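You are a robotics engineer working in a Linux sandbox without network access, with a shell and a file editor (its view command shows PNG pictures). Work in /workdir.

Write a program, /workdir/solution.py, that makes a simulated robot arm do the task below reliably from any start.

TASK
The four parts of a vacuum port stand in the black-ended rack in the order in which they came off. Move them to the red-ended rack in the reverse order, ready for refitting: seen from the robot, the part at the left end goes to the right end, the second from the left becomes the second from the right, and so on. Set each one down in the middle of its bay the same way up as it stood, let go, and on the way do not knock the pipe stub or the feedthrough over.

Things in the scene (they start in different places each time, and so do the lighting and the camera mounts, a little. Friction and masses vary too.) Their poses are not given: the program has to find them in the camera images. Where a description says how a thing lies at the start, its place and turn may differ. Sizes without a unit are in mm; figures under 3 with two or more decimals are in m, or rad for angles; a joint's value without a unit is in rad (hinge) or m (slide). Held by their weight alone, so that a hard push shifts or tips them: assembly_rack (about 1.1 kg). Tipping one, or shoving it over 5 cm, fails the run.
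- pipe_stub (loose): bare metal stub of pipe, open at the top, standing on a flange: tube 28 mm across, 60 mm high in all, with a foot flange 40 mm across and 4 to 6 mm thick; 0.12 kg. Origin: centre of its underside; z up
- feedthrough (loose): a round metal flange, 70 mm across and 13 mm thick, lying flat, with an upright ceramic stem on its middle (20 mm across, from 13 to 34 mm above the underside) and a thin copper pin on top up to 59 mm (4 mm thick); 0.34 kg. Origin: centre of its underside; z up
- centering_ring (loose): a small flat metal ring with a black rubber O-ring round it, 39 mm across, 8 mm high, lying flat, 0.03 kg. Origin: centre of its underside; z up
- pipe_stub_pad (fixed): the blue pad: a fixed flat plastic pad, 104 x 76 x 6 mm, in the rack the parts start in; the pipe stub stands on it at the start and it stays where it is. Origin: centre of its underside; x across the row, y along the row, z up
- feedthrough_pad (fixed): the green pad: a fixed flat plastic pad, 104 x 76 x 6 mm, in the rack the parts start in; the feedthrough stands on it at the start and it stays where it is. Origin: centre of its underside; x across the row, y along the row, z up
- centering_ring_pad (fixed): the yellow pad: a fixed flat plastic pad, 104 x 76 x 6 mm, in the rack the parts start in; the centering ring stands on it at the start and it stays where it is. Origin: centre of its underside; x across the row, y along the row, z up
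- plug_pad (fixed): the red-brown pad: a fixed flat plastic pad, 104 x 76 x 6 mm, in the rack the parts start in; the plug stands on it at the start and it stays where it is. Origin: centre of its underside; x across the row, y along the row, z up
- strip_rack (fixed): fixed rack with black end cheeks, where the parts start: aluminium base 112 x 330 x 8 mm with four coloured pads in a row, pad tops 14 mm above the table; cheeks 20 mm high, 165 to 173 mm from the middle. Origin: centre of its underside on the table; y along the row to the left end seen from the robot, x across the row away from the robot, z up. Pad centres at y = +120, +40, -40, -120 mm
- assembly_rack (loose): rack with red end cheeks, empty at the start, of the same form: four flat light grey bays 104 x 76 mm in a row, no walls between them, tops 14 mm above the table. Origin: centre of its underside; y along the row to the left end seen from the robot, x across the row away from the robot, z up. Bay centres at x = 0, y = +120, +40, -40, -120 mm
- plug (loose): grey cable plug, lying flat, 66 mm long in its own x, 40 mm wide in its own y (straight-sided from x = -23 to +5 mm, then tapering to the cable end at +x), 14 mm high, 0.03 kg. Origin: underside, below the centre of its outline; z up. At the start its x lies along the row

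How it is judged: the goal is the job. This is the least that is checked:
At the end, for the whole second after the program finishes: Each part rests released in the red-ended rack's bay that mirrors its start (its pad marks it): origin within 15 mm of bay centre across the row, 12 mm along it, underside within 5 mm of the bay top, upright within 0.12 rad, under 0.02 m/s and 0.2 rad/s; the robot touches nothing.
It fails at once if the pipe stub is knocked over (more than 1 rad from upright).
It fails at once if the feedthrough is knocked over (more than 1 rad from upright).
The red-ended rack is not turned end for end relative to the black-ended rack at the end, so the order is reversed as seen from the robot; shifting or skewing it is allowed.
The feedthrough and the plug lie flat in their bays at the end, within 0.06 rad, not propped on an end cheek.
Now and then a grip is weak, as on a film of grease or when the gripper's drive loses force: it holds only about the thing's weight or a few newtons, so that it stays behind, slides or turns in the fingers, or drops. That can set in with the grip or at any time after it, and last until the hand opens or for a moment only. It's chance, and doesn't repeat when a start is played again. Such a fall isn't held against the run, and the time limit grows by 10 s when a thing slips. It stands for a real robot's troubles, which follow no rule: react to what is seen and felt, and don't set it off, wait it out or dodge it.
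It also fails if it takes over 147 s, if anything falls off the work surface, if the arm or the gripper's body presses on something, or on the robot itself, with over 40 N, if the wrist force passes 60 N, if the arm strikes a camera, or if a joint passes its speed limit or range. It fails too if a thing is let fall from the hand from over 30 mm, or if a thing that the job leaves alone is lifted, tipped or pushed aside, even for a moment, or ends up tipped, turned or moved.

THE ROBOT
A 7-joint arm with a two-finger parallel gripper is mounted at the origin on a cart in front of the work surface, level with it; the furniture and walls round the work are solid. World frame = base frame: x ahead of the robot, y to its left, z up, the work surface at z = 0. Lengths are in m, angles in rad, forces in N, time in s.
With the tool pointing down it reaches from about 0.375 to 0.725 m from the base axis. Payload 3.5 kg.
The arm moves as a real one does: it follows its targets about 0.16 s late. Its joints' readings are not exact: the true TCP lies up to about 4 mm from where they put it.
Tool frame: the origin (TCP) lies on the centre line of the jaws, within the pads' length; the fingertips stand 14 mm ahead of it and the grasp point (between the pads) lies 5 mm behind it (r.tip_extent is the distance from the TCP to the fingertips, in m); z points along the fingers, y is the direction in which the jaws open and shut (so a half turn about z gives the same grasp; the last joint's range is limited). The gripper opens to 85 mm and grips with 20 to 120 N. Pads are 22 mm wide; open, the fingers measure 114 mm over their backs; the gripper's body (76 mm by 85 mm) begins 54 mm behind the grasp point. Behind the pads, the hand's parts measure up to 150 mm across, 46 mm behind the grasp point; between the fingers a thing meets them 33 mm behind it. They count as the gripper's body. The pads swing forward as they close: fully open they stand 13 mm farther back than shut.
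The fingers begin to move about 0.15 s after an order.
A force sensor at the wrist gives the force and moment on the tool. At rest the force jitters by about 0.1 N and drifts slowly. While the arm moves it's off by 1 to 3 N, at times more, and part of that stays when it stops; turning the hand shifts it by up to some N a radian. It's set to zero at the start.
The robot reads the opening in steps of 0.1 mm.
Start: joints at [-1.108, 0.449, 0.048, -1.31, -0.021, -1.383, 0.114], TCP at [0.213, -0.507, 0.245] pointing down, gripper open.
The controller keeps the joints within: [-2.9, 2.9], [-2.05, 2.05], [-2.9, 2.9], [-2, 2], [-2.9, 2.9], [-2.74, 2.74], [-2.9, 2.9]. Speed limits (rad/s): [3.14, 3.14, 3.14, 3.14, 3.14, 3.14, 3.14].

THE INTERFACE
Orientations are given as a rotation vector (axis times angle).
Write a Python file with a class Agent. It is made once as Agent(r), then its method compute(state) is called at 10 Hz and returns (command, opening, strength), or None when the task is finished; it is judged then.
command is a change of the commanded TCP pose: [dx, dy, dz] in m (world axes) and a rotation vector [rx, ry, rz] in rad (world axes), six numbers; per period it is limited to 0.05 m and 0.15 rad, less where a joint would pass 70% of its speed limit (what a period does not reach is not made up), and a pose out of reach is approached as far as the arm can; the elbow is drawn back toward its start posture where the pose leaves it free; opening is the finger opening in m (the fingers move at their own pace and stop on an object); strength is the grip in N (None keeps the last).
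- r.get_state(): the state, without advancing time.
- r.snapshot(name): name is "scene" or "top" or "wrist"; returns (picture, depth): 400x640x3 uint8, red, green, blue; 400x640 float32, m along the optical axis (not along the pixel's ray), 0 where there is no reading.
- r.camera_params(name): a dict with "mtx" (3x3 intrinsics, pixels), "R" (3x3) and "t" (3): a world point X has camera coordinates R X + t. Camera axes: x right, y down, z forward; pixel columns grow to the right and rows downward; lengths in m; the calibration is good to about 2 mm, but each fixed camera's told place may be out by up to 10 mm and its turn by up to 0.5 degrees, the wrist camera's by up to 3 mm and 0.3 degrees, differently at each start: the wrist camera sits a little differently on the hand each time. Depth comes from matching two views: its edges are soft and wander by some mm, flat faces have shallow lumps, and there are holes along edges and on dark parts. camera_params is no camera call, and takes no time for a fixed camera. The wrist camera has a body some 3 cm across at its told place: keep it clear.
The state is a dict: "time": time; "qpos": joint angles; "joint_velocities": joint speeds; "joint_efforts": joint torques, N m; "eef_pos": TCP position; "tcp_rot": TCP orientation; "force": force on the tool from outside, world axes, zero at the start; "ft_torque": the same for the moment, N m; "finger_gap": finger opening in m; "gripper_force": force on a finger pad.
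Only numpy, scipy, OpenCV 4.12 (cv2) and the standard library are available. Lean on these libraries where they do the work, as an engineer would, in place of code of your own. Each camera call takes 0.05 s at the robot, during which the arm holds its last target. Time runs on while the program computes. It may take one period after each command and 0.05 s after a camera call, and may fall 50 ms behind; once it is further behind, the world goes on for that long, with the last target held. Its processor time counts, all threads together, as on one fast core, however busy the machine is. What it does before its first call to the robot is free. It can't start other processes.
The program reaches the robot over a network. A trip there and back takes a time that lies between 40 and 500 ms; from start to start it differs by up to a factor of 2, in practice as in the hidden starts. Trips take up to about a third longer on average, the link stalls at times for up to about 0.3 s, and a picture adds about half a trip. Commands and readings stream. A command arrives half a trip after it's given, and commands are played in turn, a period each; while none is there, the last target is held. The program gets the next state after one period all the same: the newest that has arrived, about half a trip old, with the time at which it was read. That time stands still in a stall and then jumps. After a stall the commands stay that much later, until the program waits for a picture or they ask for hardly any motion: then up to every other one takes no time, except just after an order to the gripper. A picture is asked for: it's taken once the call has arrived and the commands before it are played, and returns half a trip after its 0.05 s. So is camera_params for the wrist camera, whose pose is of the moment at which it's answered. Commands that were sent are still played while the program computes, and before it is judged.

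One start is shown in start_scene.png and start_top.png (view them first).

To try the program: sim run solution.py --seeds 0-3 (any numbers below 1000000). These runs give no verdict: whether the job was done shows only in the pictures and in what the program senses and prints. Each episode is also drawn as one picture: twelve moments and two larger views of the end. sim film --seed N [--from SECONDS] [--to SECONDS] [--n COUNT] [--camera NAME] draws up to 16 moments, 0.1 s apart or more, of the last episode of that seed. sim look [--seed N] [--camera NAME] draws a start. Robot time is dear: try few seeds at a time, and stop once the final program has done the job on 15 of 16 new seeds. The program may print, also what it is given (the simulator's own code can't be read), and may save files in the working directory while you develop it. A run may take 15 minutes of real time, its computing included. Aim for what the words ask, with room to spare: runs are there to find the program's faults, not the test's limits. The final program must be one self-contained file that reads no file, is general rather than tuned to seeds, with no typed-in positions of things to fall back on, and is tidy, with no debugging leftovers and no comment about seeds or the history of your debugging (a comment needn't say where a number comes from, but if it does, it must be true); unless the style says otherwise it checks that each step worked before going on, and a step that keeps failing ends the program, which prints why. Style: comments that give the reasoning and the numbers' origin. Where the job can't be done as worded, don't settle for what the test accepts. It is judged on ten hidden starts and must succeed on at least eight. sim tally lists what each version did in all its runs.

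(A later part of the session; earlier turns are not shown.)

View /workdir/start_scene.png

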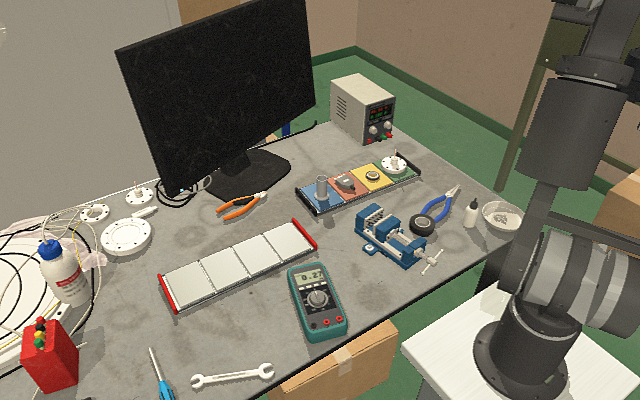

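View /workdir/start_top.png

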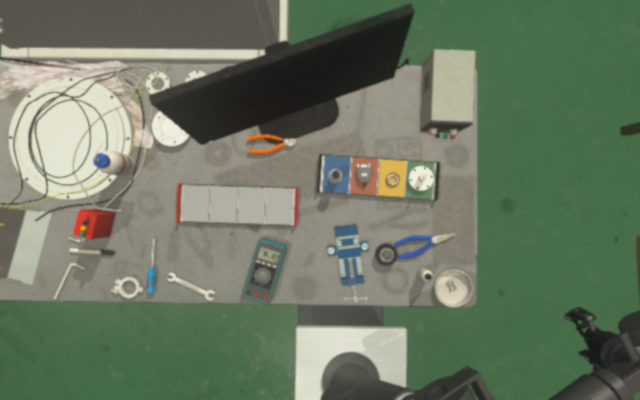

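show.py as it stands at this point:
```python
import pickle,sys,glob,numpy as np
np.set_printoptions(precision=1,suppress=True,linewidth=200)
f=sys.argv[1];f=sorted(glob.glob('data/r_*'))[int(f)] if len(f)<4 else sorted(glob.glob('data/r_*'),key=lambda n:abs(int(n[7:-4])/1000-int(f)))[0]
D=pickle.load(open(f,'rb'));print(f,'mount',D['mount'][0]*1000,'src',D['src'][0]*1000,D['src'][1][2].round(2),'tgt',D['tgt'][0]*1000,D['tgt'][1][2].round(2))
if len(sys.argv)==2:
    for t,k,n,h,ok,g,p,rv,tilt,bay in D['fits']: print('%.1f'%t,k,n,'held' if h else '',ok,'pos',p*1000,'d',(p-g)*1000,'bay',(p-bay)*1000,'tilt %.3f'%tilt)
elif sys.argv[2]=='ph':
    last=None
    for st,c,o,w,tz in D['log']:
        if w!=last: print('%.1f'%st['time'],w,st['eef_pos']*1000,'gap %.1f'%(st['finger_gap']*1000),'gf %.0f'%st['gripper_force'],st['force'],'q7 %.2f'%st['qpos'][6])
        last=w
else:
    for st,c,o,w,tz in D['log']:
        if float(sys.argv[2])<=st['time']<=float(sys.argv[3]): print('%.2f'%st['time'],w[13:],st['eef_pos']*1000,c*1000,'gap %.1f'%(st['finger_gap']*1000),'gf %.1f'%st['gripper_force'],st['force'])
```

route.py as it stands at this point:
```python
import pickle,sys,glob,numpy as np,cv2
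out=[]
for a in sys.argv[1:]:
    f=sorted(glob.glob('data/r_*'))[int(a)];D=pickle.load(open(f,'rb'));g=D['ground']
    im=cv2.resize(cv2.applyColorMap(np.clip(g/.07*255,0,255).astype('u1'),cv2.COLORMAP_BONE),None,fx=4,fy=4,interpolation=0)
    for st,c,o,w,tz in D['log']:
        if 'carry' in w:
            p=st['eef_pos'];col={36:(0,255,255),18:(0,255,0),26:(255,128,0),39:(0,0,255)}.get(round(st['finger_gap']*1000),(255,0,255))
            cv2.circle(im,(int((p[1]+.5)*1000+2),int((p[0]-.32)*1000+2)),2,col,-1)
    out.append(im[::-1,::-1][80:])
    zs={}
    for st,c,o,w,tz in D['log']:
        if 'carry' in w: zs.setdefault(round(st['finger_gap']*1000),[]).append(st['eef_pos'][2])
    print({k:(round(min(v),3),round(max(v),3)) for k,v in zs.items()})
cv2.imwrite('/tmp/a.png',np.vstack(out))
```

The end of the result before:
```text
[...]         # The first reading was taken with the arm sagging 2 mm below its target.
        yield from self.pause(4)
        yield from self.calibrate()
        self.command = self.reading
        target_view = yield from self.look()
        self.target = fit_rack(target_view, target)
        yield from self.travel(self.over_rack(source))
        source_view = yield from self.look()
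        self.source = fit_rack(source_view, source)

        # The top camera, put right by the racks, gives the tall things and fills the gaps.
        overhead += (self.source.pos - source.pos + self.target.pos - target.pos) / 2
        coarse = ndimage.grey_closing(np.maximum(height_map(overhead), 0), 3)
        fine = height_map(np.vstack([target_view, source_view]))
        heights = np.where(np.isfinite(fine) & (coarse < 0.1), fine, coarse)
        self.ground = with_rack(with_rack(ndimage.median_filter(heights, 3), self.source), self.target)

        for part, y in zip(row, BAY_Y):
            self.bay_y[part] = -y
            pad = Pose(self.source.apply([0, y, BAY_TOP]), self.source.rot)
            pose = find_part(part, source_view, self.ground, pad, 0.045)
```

```bash
cd /workdir; python3 show.py 1799224367 | sed -n '1,8p;18,30p'; python3 show.py 1799224367 15 17;  python3 show.py 1799224367 69.8 71.6; python3 show.py 1799224861 | sed -n 5,12p; python3 show.py 1799224861 26 30.5 | awk 'NR%2==0'
python3 - <<'E'
import pickle,glob,numpy as np
for f in sorted(glob.glob('data/r_*')):
  D=pickle.load(open(f,'rb'));print(f,'q7',max(abs(l[0]['qpos'][6]) for l in D['log']),np.max([abs(l[0]['qpos']) for l in D['log']],0).round(2))
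  for st,c,o,w,tz in D['log']:
    if np.linalg.norm(st['force'])>11: print(round(st['time'],1),w,st['eef_pos'].round(4),st['force'].round(1),round(st['finger_gap'],4))
E
python3 route.py -1 -2 -4
```

View /tmp/a.png

View /workdir/pics/film_19_102.png

```text
data/r_1799224367367.pkl mount [  85.5   15.6 -127.5] src [ 538.3 -166.9    0. ] -0.01 tgt [558.9 255.3   0. ] 0.02
10.2 4 centering ring  True pos [539.3 -45.2  14. ] d [-0.5  0.8  0. ] bay [ -20.7 -180.2   -0. ] tilt 0.000
16.9 5 centering ring held True pos [537.5 -46.6  32.9] d [-1.8 -1.4 -0.1] bay [ -22.5 -181.7   18.9] tilt 0.162
17.5 6 centering ring held True pos [537.8 -44.4  13.5] d [  0.5   2.1 -19.3] bay [ -22.2 -179.4   -0.5] tilt 0.016
21.3 7 centering ring  True pos [539.2 -45.   14. ] d [ 1.3 -0.6  0.5] bay [ -20.9 -180.    -0. ] tilt 0.000
23.9 8 centering ring  True pos [537.9 -44.7  14. ] d [-1.3  0.3  0. ] bay [ -22.1 -179.7   -0. ] tilt 0.000
27.3 9 centering ring held True pos [538.1 -44.2  32.9] d [ 0.2  0.5 -0.1] bay [ -21.9 -179.2   18.9] tilt 0.038
30.1 10 centering ring held True pos [560.1 134.9  33.9] d [ 0.1 -0.1  0.2] bay [ 0.1 -0.1 19.9] tilt 0.023
68.3 20 plug  True pos [ 535.9 -210.2   14. ] d [-0.5 -0.4  0. ] bay [ -21.9 -505.2   -0. ] tilt 0.000
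71.6 21 plug held False pos [ 535.9 -210.2   14. ] d [ -0.   0. -19.] bay [ -21.9 -505.2   -0. ] tilt 0.000
72.2 22 plug held False pos [ 535.9 -210.2   14. ] d [ -0.    0.  -19.1] bay [ -21.9 -505.2   -0. ] tilt 0.000
75.0 23 plug  True pos [ 536.2 -210.3   14. ] d [ 0.2 -0.1  0. ] bay [ -21.6 -505.3   -0. ] tilt 0.000
76.5 24 plug  True pos [ 536.5 -210.1   14. ] d [0.3 0.2 0. ] bay [ -21.3 -505.1   -0. ] tilt 0.000
79.7 25 plug held True pos [ 535.2 -210.5   32.5] d [-1.3 -0.5 -0.5] bay [ -22.6 -505.6   18.5] tilt 0.007
86.3 26 plug held True pos [558.  295.   40.6] d [ 0.2 -0.   0.1] bay [ 0.2 -0.  26.6] tilt 0.006
91.3 27 plug  True pos [559.3 295.   14. ] d [ 1.5 -0.1 -0. ] bay [ 1.5 -0.1 -0. ] tilt 0.000
93.8 28 centering ring  True pos [562.5 137.3  14. ] d [2.1 2.3 0. ] bay [1.7 2.  0. ] tilt 0.000
93.8 28 feedthrough  True pos [559.7 215.6  14. ] d [0.7 0.6 0. ] bay [0.2 0.3 0. ] tilt 0.000
93.8 28 pipe stub  True pos [558.3 374.7  14. ] d [1.1 0.3 0. ] bay [ 1.2 -0.6  0. ] tilt 0.000
93.8 28 plug  True pos [560.1 297.   14. ] d [0.8 2.  0. ] bay [1.8 1.7 0. ] tilt 0.000
data/r_1799224367367.pkl mount [  85.5   15.6 -127.5] src [ 538.3 -166.9    0. ] -0.01 tgt [558.9 255.3   0. ] 0.02
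15.07 pick/wait_for [539.4 -45.3  26. ] [539.3 -45.2  26.6] gap 55.0 gf 0.0 [-0.6  0.   0.4]
15.18 pick/wait_for [539.5 -45.3  26.3] [539.3 -45.2  26.6] gap 55.0 gf 0.0 [-0.4  0.   0.3]
15.28 pick/wait_for [539.4 -45.4  26.4] [539.3 -45.2  26.6] gap 55.0 gf 0.0 [-0.5 -0.3 -0.1]
15.38 pick/wait_for [539.4 -45.4  26.6] [539.3 -45.2  26.6] gap 55.0 gf 0.0 [-0.3 -0.1 -0.1]
15.47 pick/wait_for [539.4 -45.3  26.6] [539.3 -45.2  26.6] gap 43.0 gf 0.0 [-0.4 -0.3 -0.1]
15.57 pick/move/follow [539.4 -45.4  27. ] [539.3 -45.2  28.2] gap 35.9 gf 39.6 [-0.6  0.3  3. ]
15.68 pick/move/follow [539.4 -45.3  27. ] [539.3 -45.2  31.4] gap 35.9 gf 39.5 [-0.4  0.3  3.3]
15.78 pick/move/follow [539.4 -45.4  26.9] [539.3 -45.2  36.1] gap 36.1 gf 33.6 [-0.2 -0.2  1.1]
15.88 pick/move/follow [539.3 -45.3  26.7] [539.3 -45.2  40.9] gap 38.5 gf 1.5 [-0.5 -0.   0.1]
15.97 pick/move/follow [538.9 -45.3  28.1] [539.3 -45.2  44.1] gap 38.6 gf 1.1 [-0.7 -0.1 -0.4]
16.07 pick/move/follow [538.1 -45.4  30.5] [539.3 -45.2  45.6] gap 38.3 gf 0.2 [-0.3 -0.6 -0.1]
16.18 pick/check_hold/spot_in_hand/spot_in_hand/look/tool_points/pause [538.2 -45.4  35.2] [539.3 -45.2  45.6] gap 27.5 gf 0.0 [-0.7 -0.5  0.1]
16.27 pick/check_hold/spot_in_hand/spot_in_hand/look/tool_points/pause [538.7 -45.4  39.8] [539.3 -45.2  45.6] gap 11.4 gf 0.0 [-0.3 -0.2  0.3]
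16.37 pick/check_hold/spot_in_hand/spot_in_hand/look/tool_points/pause [539.  -45.4  42.9] [539.3 -45.2  45.6] gap 0.2 gf 0.0 [-0.1 -0.3  0.6]
16.48 pick/check_hold/spot_in_hand/spot_in_hand/look/tool_points/pause [539.2 -45.3  44.9] [539.3 -45.2  45.6] gap 0.0 gf 0.0 [-0.2 -0.4  0.5]
16.57 pick/check_hold/spot_in_hand/spot_in_hand/look/tool_points/pause [539.2 -45.3  45.3] [539.3 -45.2  45.6] gap 0.0 gf 0.0 [-0.3 -0.5 -0. ]
16.68 lower_if_held/spot_in_hand/spot_in_hand/look/tool_points/pause [539.3 -45.3  45.5] [539.3 -45.2  45.6] gap 0.0 gf 0.0 [-0.2 -0.4 -0.1]
data/r_1799224367367.pkl mount [  85.5   15.6 -127.5] src [ 538.3 -166.9    0. ] -0.01 tgt [558.9 255.3   0. ] 0.02
69.83 pick/arrive/pause [ 538.9 -210.1   31.2] [ 538.9 -210.    30.1] gap 56.0 gf 0.0 [0.8 1.  0.6]
69.92 pick/wait_for [ 538.7 -210.    30.3] [ 538.9 -210.    30.1] gap 56.0 gf 0.0 [0.8 1.1 0.7]
70.02 pick/wait_for [ 538.3 -209.9   29.8] [ 538.9 -210.    30.1] gap 56.0 gf 0.0 [0.7 1.5 0.9]
70.13 pick/wait_for [ 537.8 -209.7   29.4] [ 538.9 -210.    30.1] gap 56.0 gf 0.0 [0.8 1.4 0.5]
70.23 pick/wait_for [ 538.3 -209.9   29.7] [ 538.9 -210.    30.1] gap 45.2 gf 0.0 [0.7 1.5 0.4]
70.33 pick/move/follow [ 538.8 -210.2   30.1] [ 538.9 -210.    31.7] gap 38.7 gf 40.2 [0.5 1.5 0.6]
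70.43 pick/move/follow [ 538.9 -210.2   30.1] [ 538.9 -210.    34.9] gap 38.7 gf 40.3 [-0.   1.8  1.5]
70.53 pick/move/follow [ 539.  -210.2   30.3] [ 538.9 -210.    39.6] gap 39.4 gf 20.5 [0.6 1.4 0.5]
70.63 pick/move/follow [ 538.6 -210.    30.6] [ 538.9 -210.    44.4] gap 39.9 gf 1.4 [0.7 1.8 0.6]
70.73 pick/move/follow [ 538.2 -209.9   32.8] [ 538.9 -210.    47.5] gap 39.9 gf 0.9 [ 0.2  1.7 -0.4]
70.83 pick/move/follow [ 538.5 -210.    37.6] [ 538.9 -210.    49.1] gap 39.9 gf 0.4 [1.  1.8 0.7]
70.93 pick/check_hold/spot_in_hand/spot_in_hand/look/tool_points/pause [ 538.9 -210.2   42.6] [ 538.9 -210.    49.1] gap 33.1 gf 0.0 [1.2 1.3 0.3]
71.03 pick/check_hold/spot_in_hand/spot_in_hand/look/tool_points/pause [ 539.  -210.2   46. ] [ 538.9 -210.    49.1] gap 18.5 gf 0.0 [1.1 1.7 0.8]
71.13 pick/check_hold/spot_in_hand/spot_in_hand/look/tool_points/pause [ 539.  -210.2   48.2] [ 538.9 -210.    49.1] gap 1.3 gf 0.0 [0.8 1.7 0.8]
71.23 pick/check_hold/spot_in_hand/spot_in_hand/look/tool_points/pause [ 538.9 -210.2   48.8] [ 538.9 -210.    49.1] gap 0.0 gf 0.0 [0.4 1.2 0.8]
71.33 pick/check_hold/spot_in_hand/spot_in_hand/look/tool_points/pause [ 538.9 -210.1   49. ] [ 538.9 -210.    49.1] gap 0.0 gf 0.0 [0.6 1.1 0.4]
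71.43 lower_if_held/spot_in_hand/spot_in_hand/look/tool_points/pause [ 539.  -210.2   49.3] [ 538.9 -210.    49.1] gap 0.0 gf 0.0 [0.8 1.4 0.4]
22.6 7 centering ring  True pos [569.4 -21.3  14. ] d [ 0.2 -0.   0. ] bay [ 0.2 -0.   0. ] tilt 0.000
24.7 8 feedthrough  True pos [521.  322.8  14. ] d [ 1.1 -0.2  0. ] bay [-57.7 423.6   0. ] tilt 0.000
27.9 9 feedthrough held True pos [521.2 322.7  22.6] d [  0.2  -0.2 -10.4] bay [-57.5 423.5   8.6] tilt 0.011
28.5 10 feedthrough held True pos [521.2 322.6  22.9] d [-0.2  0.1  0.1] bay [-57.5 423.4   8.9] tilt 0.013
35.0 11 feedthrough  True pos [520.5 323.4  14. ] d [-0.8  0.8 -8.9] bay [-58.3 424.2   0. ] tilt 0.000
37.4 12 feedthrough  True pos [521.2 322.8  14. ] d [ 0.7 -0.6  0. ] bay [-57.6 423.6   0. ] tilt 0.000
40.5 13 feedthrough held True pos [521.6 322.9  33.3] d [0.4 0.  0.3] bay [-57.1 423.6  19.3] tilt 0.011
45.5 14 feedthrough held True pos [ 578.7 -100.4   33.3] d [-0.   0.4 -0. ] bay [-0.   0.4 19.3] tilt 0.014
26.01 pick/arrive/wait_for [520.8 322.8  49.2] [521.  322.8  46. ] gap 36.0 gf 0.0 [ 0.3 -0.2  0.1]
26.20 pick/wait_for [520.9 322.8  46.3] [521.  322.8  46. ] gap 36.0 gf 0.0 [ 0.2  0.1 -0.2]
26.41 pick/wait_for [520.9 322.9  46.1] [521.  322.8  46. ] gap 36.0 gf 0.0 [ 0.1  0.1 -0.2]
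26.60 pick/move/follow [520.6 322.8  46.1] [521.  322.8  47.6] gap 18.1 gf 38.9 [0.  0.8 4.1]
26.80 pick/move/follow [520.6 322.8  46.1] [521.  322.8  55.5] gap 18.1 gf 38.9 [0.1 0.7 5.2]
27.01 pick/move/follow [518.8 321.6  46.7] [521.  322.8  63.4] gap 18.0 gf 39.1 [-0.7  0.4 -5.4]
27.21 pick/check_hold/spot_in_hand/spot_in_hand/look/tool_points/pause [520.2 322.3  57.3] [521.  322.8  65. ] gap 18.0 gf 36.6 [ 0.7  0.7 -2.7]
27.41 pick/check_hold/spot_in_hand/spot_in_hand/look/tool_points/pause [520.9 322.9  63.7] [521.  322.8  65. ] gap 16.8 gf 39.1 [-0.   0.4 -4.2]
27.59 pick/check_hold/spot_in_hand/spot_in_hand/look/tool_points/pause [520.8 322.9  64.6] [521.  322.8  65. ] gap 16.8 gf 39.1 [ 0.3 -0.1 -4.3]
27.95 lower_if_held/spot_in_hand/spot_in_hand/look/tool_points/pause [520.9 322.9  64.9] [521.  322.8  65. ] gap 16.8 gf 39.1 [ 0.2  0.  -4.4]
28.16 lower_if_held/spot_in_hand/spot_in_hand/look/tool_points/pause [520.9 322.9  65. ] [521.  322.8  65. ] gap 16.8 gf 39.1 [ 0.4  0.1 -4.3]
28.36 lower_if_held/move/follow [520.9 322.9  65. ] [521.  322.8  64.4] gap 16.8 gf 39.1 [ 0.2  0.2 -4.5]
28.72 lower_if_held/move/follow [520.9 322.9  65.1] [521.  322.8  62.6] gap 16.8 gf 39.1 [ 0.2  0.2 -4.4]
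28.91 lower_if_held/arrive/wait_for [521.1 323.   65.1] [521.  322.8  62.6] gap 16.8 gf 39.1 [ 0.3  0.  -4.4]
29.12 lower_if_held/arrive/wait_for [521.7 323.5  64.6] [521.  322.8  62.6] gap 16.8 gf 39.1 [ 0.2 -0.1 -4.6]
29.32 lower_if_held/arrive/pause [521.4 323.3  63.5] [521.  322.8  62.6] gap 16.8 gf 39.1 [ 0.2 -0.2 -4.6]
29.52 lower_if_held/feel_down/move/follow [521.1 323.   62.8] [521.  322.8  61.8] gap 16.8 gf 39.1 [ 0.4 -0.3 -4.3]
29.73 lower_if_held/feel_down/move/follow [520.9 322.9  62.3] [521.  322.8  61. ] gap 16.8 gf 39.1 [ 0.5  0.1 -4.3]
29.93 lower_if_held/feel_down/move/follow [520.9 322.9  61.5] [521.  322.8  60.3] gap 16.8 gf 39.1 [ 0.5 -0.1 -4.4]
30.12 lower_if_held/feel_down/move/follow [520.9 322.9  60.7] [521.  322.8  59.5] gap 16.8 gf 39.1 [ 0.3  0.1 -4.1]
30.32 lower_if_held/feel_down/move/follow [520.9 322.9  60. ] [521.  322.8  58.7] gap 16.8 gf 39.1 [ 0.4  0.  -4.5]
data/r_1799224075249.pkl q7 2.4156517733546052 [1.11 0.89 0.32 1.94 0.36 1.38 2.42]
12.3 run/transfer/pick/move/follow [0.5041 0.1498 0.023 ] [-3.3 -0.7 12.1] 0.055
12.4 run/transfer/pick/arrive/wait_for [0.5042 0.1498 0.023 ] [-4.1 -1.  14.5] 0.055
12.5 run/transfer/pick/arrive/wait_for [0.5042 0.1498 0.023 ] [-4.  -1.  14.3] 0.055
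data/r_1799224367367.pkl q7 2.288481955284374 [1.11 0.97 0.56 1.95 0.26 1.38 2.29]
14.5 run/transfer/pick/move/follow [ 0.5398 -0.0454  0.0229] [-1.8  0.8 13.5] 0.055
14.6 run/transfer/pick/arrive/wait_for [ 0.5399 -0.0454  0.0229] [-2.9  1.1 15.8] 0.055
26.1 run/transfer/pick/move/follow [ 0.5377 -0.0448  0.0261] [-0.5  0.  14.2] 0.036
26.2 run/transfer/pick/move/follow [ 0.5378 -0.0448  0.0262] [-0.8 -0.2 13.1] 0.036
data/r_1799224560322.pkl q7 2.358683004055821 [1.11 0.87 0.34 1.85 0.42 1.38 2.36]
13.9 run/transfer/pick/move/follow [0.5376 0.1984 0.0229] [-3.2 -1.2 12.2] 0.055
14.1 run/transfer/pick/arrive/wait_for [0.5377 0.1984 0.0228] [-4.6 -1.7 15.2] 0.055
14.2 run/transfer/pick/arrive/wait_for [0.5377 0.1985 0.0228] [-5.5 -2.1 17.1] 0.055
14.3 run/transfer/pick/arrive/wait_for [0.5377 0.1984 0.0228] [-4.8 -1.5 17.7] 0.055
data/r_1799224861077.pkl q7 2.4246820597475462 [1.11 0.95 0.32 1.79 0.39 1.38 2.42]
12.5 run/transfer/pick/arrive/wait_for [0.531  0.2431 0.0229] [-4.2 -1.6 11.8] 0.055
{36: (np.float64(0.045), np.float64(0.049)), 18: (np.float64(0.065), np.float64(0.066)), 26: (np.float64(0.092), np.float64(0.094)), 39: (np.float64(0.048), np.float64(0.051))}
{36: (np.float64(0.045), np.float64(0.048)), 18: (np.float64(0.064), np.float64(0.067)), 26: (np.float64(0.092), np.float64(0.095)), 40: (np.float64(0.048), np.float64(0.05))}
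{36: (np.float64(0.045), np.float64(0.048)), 18: (np.float64(0.064), np.float64(0.068)), 26: (np.float64(0.091), np.float64(0.095)), 39: (np.float64(0.049), np.float64(0.052))}
```

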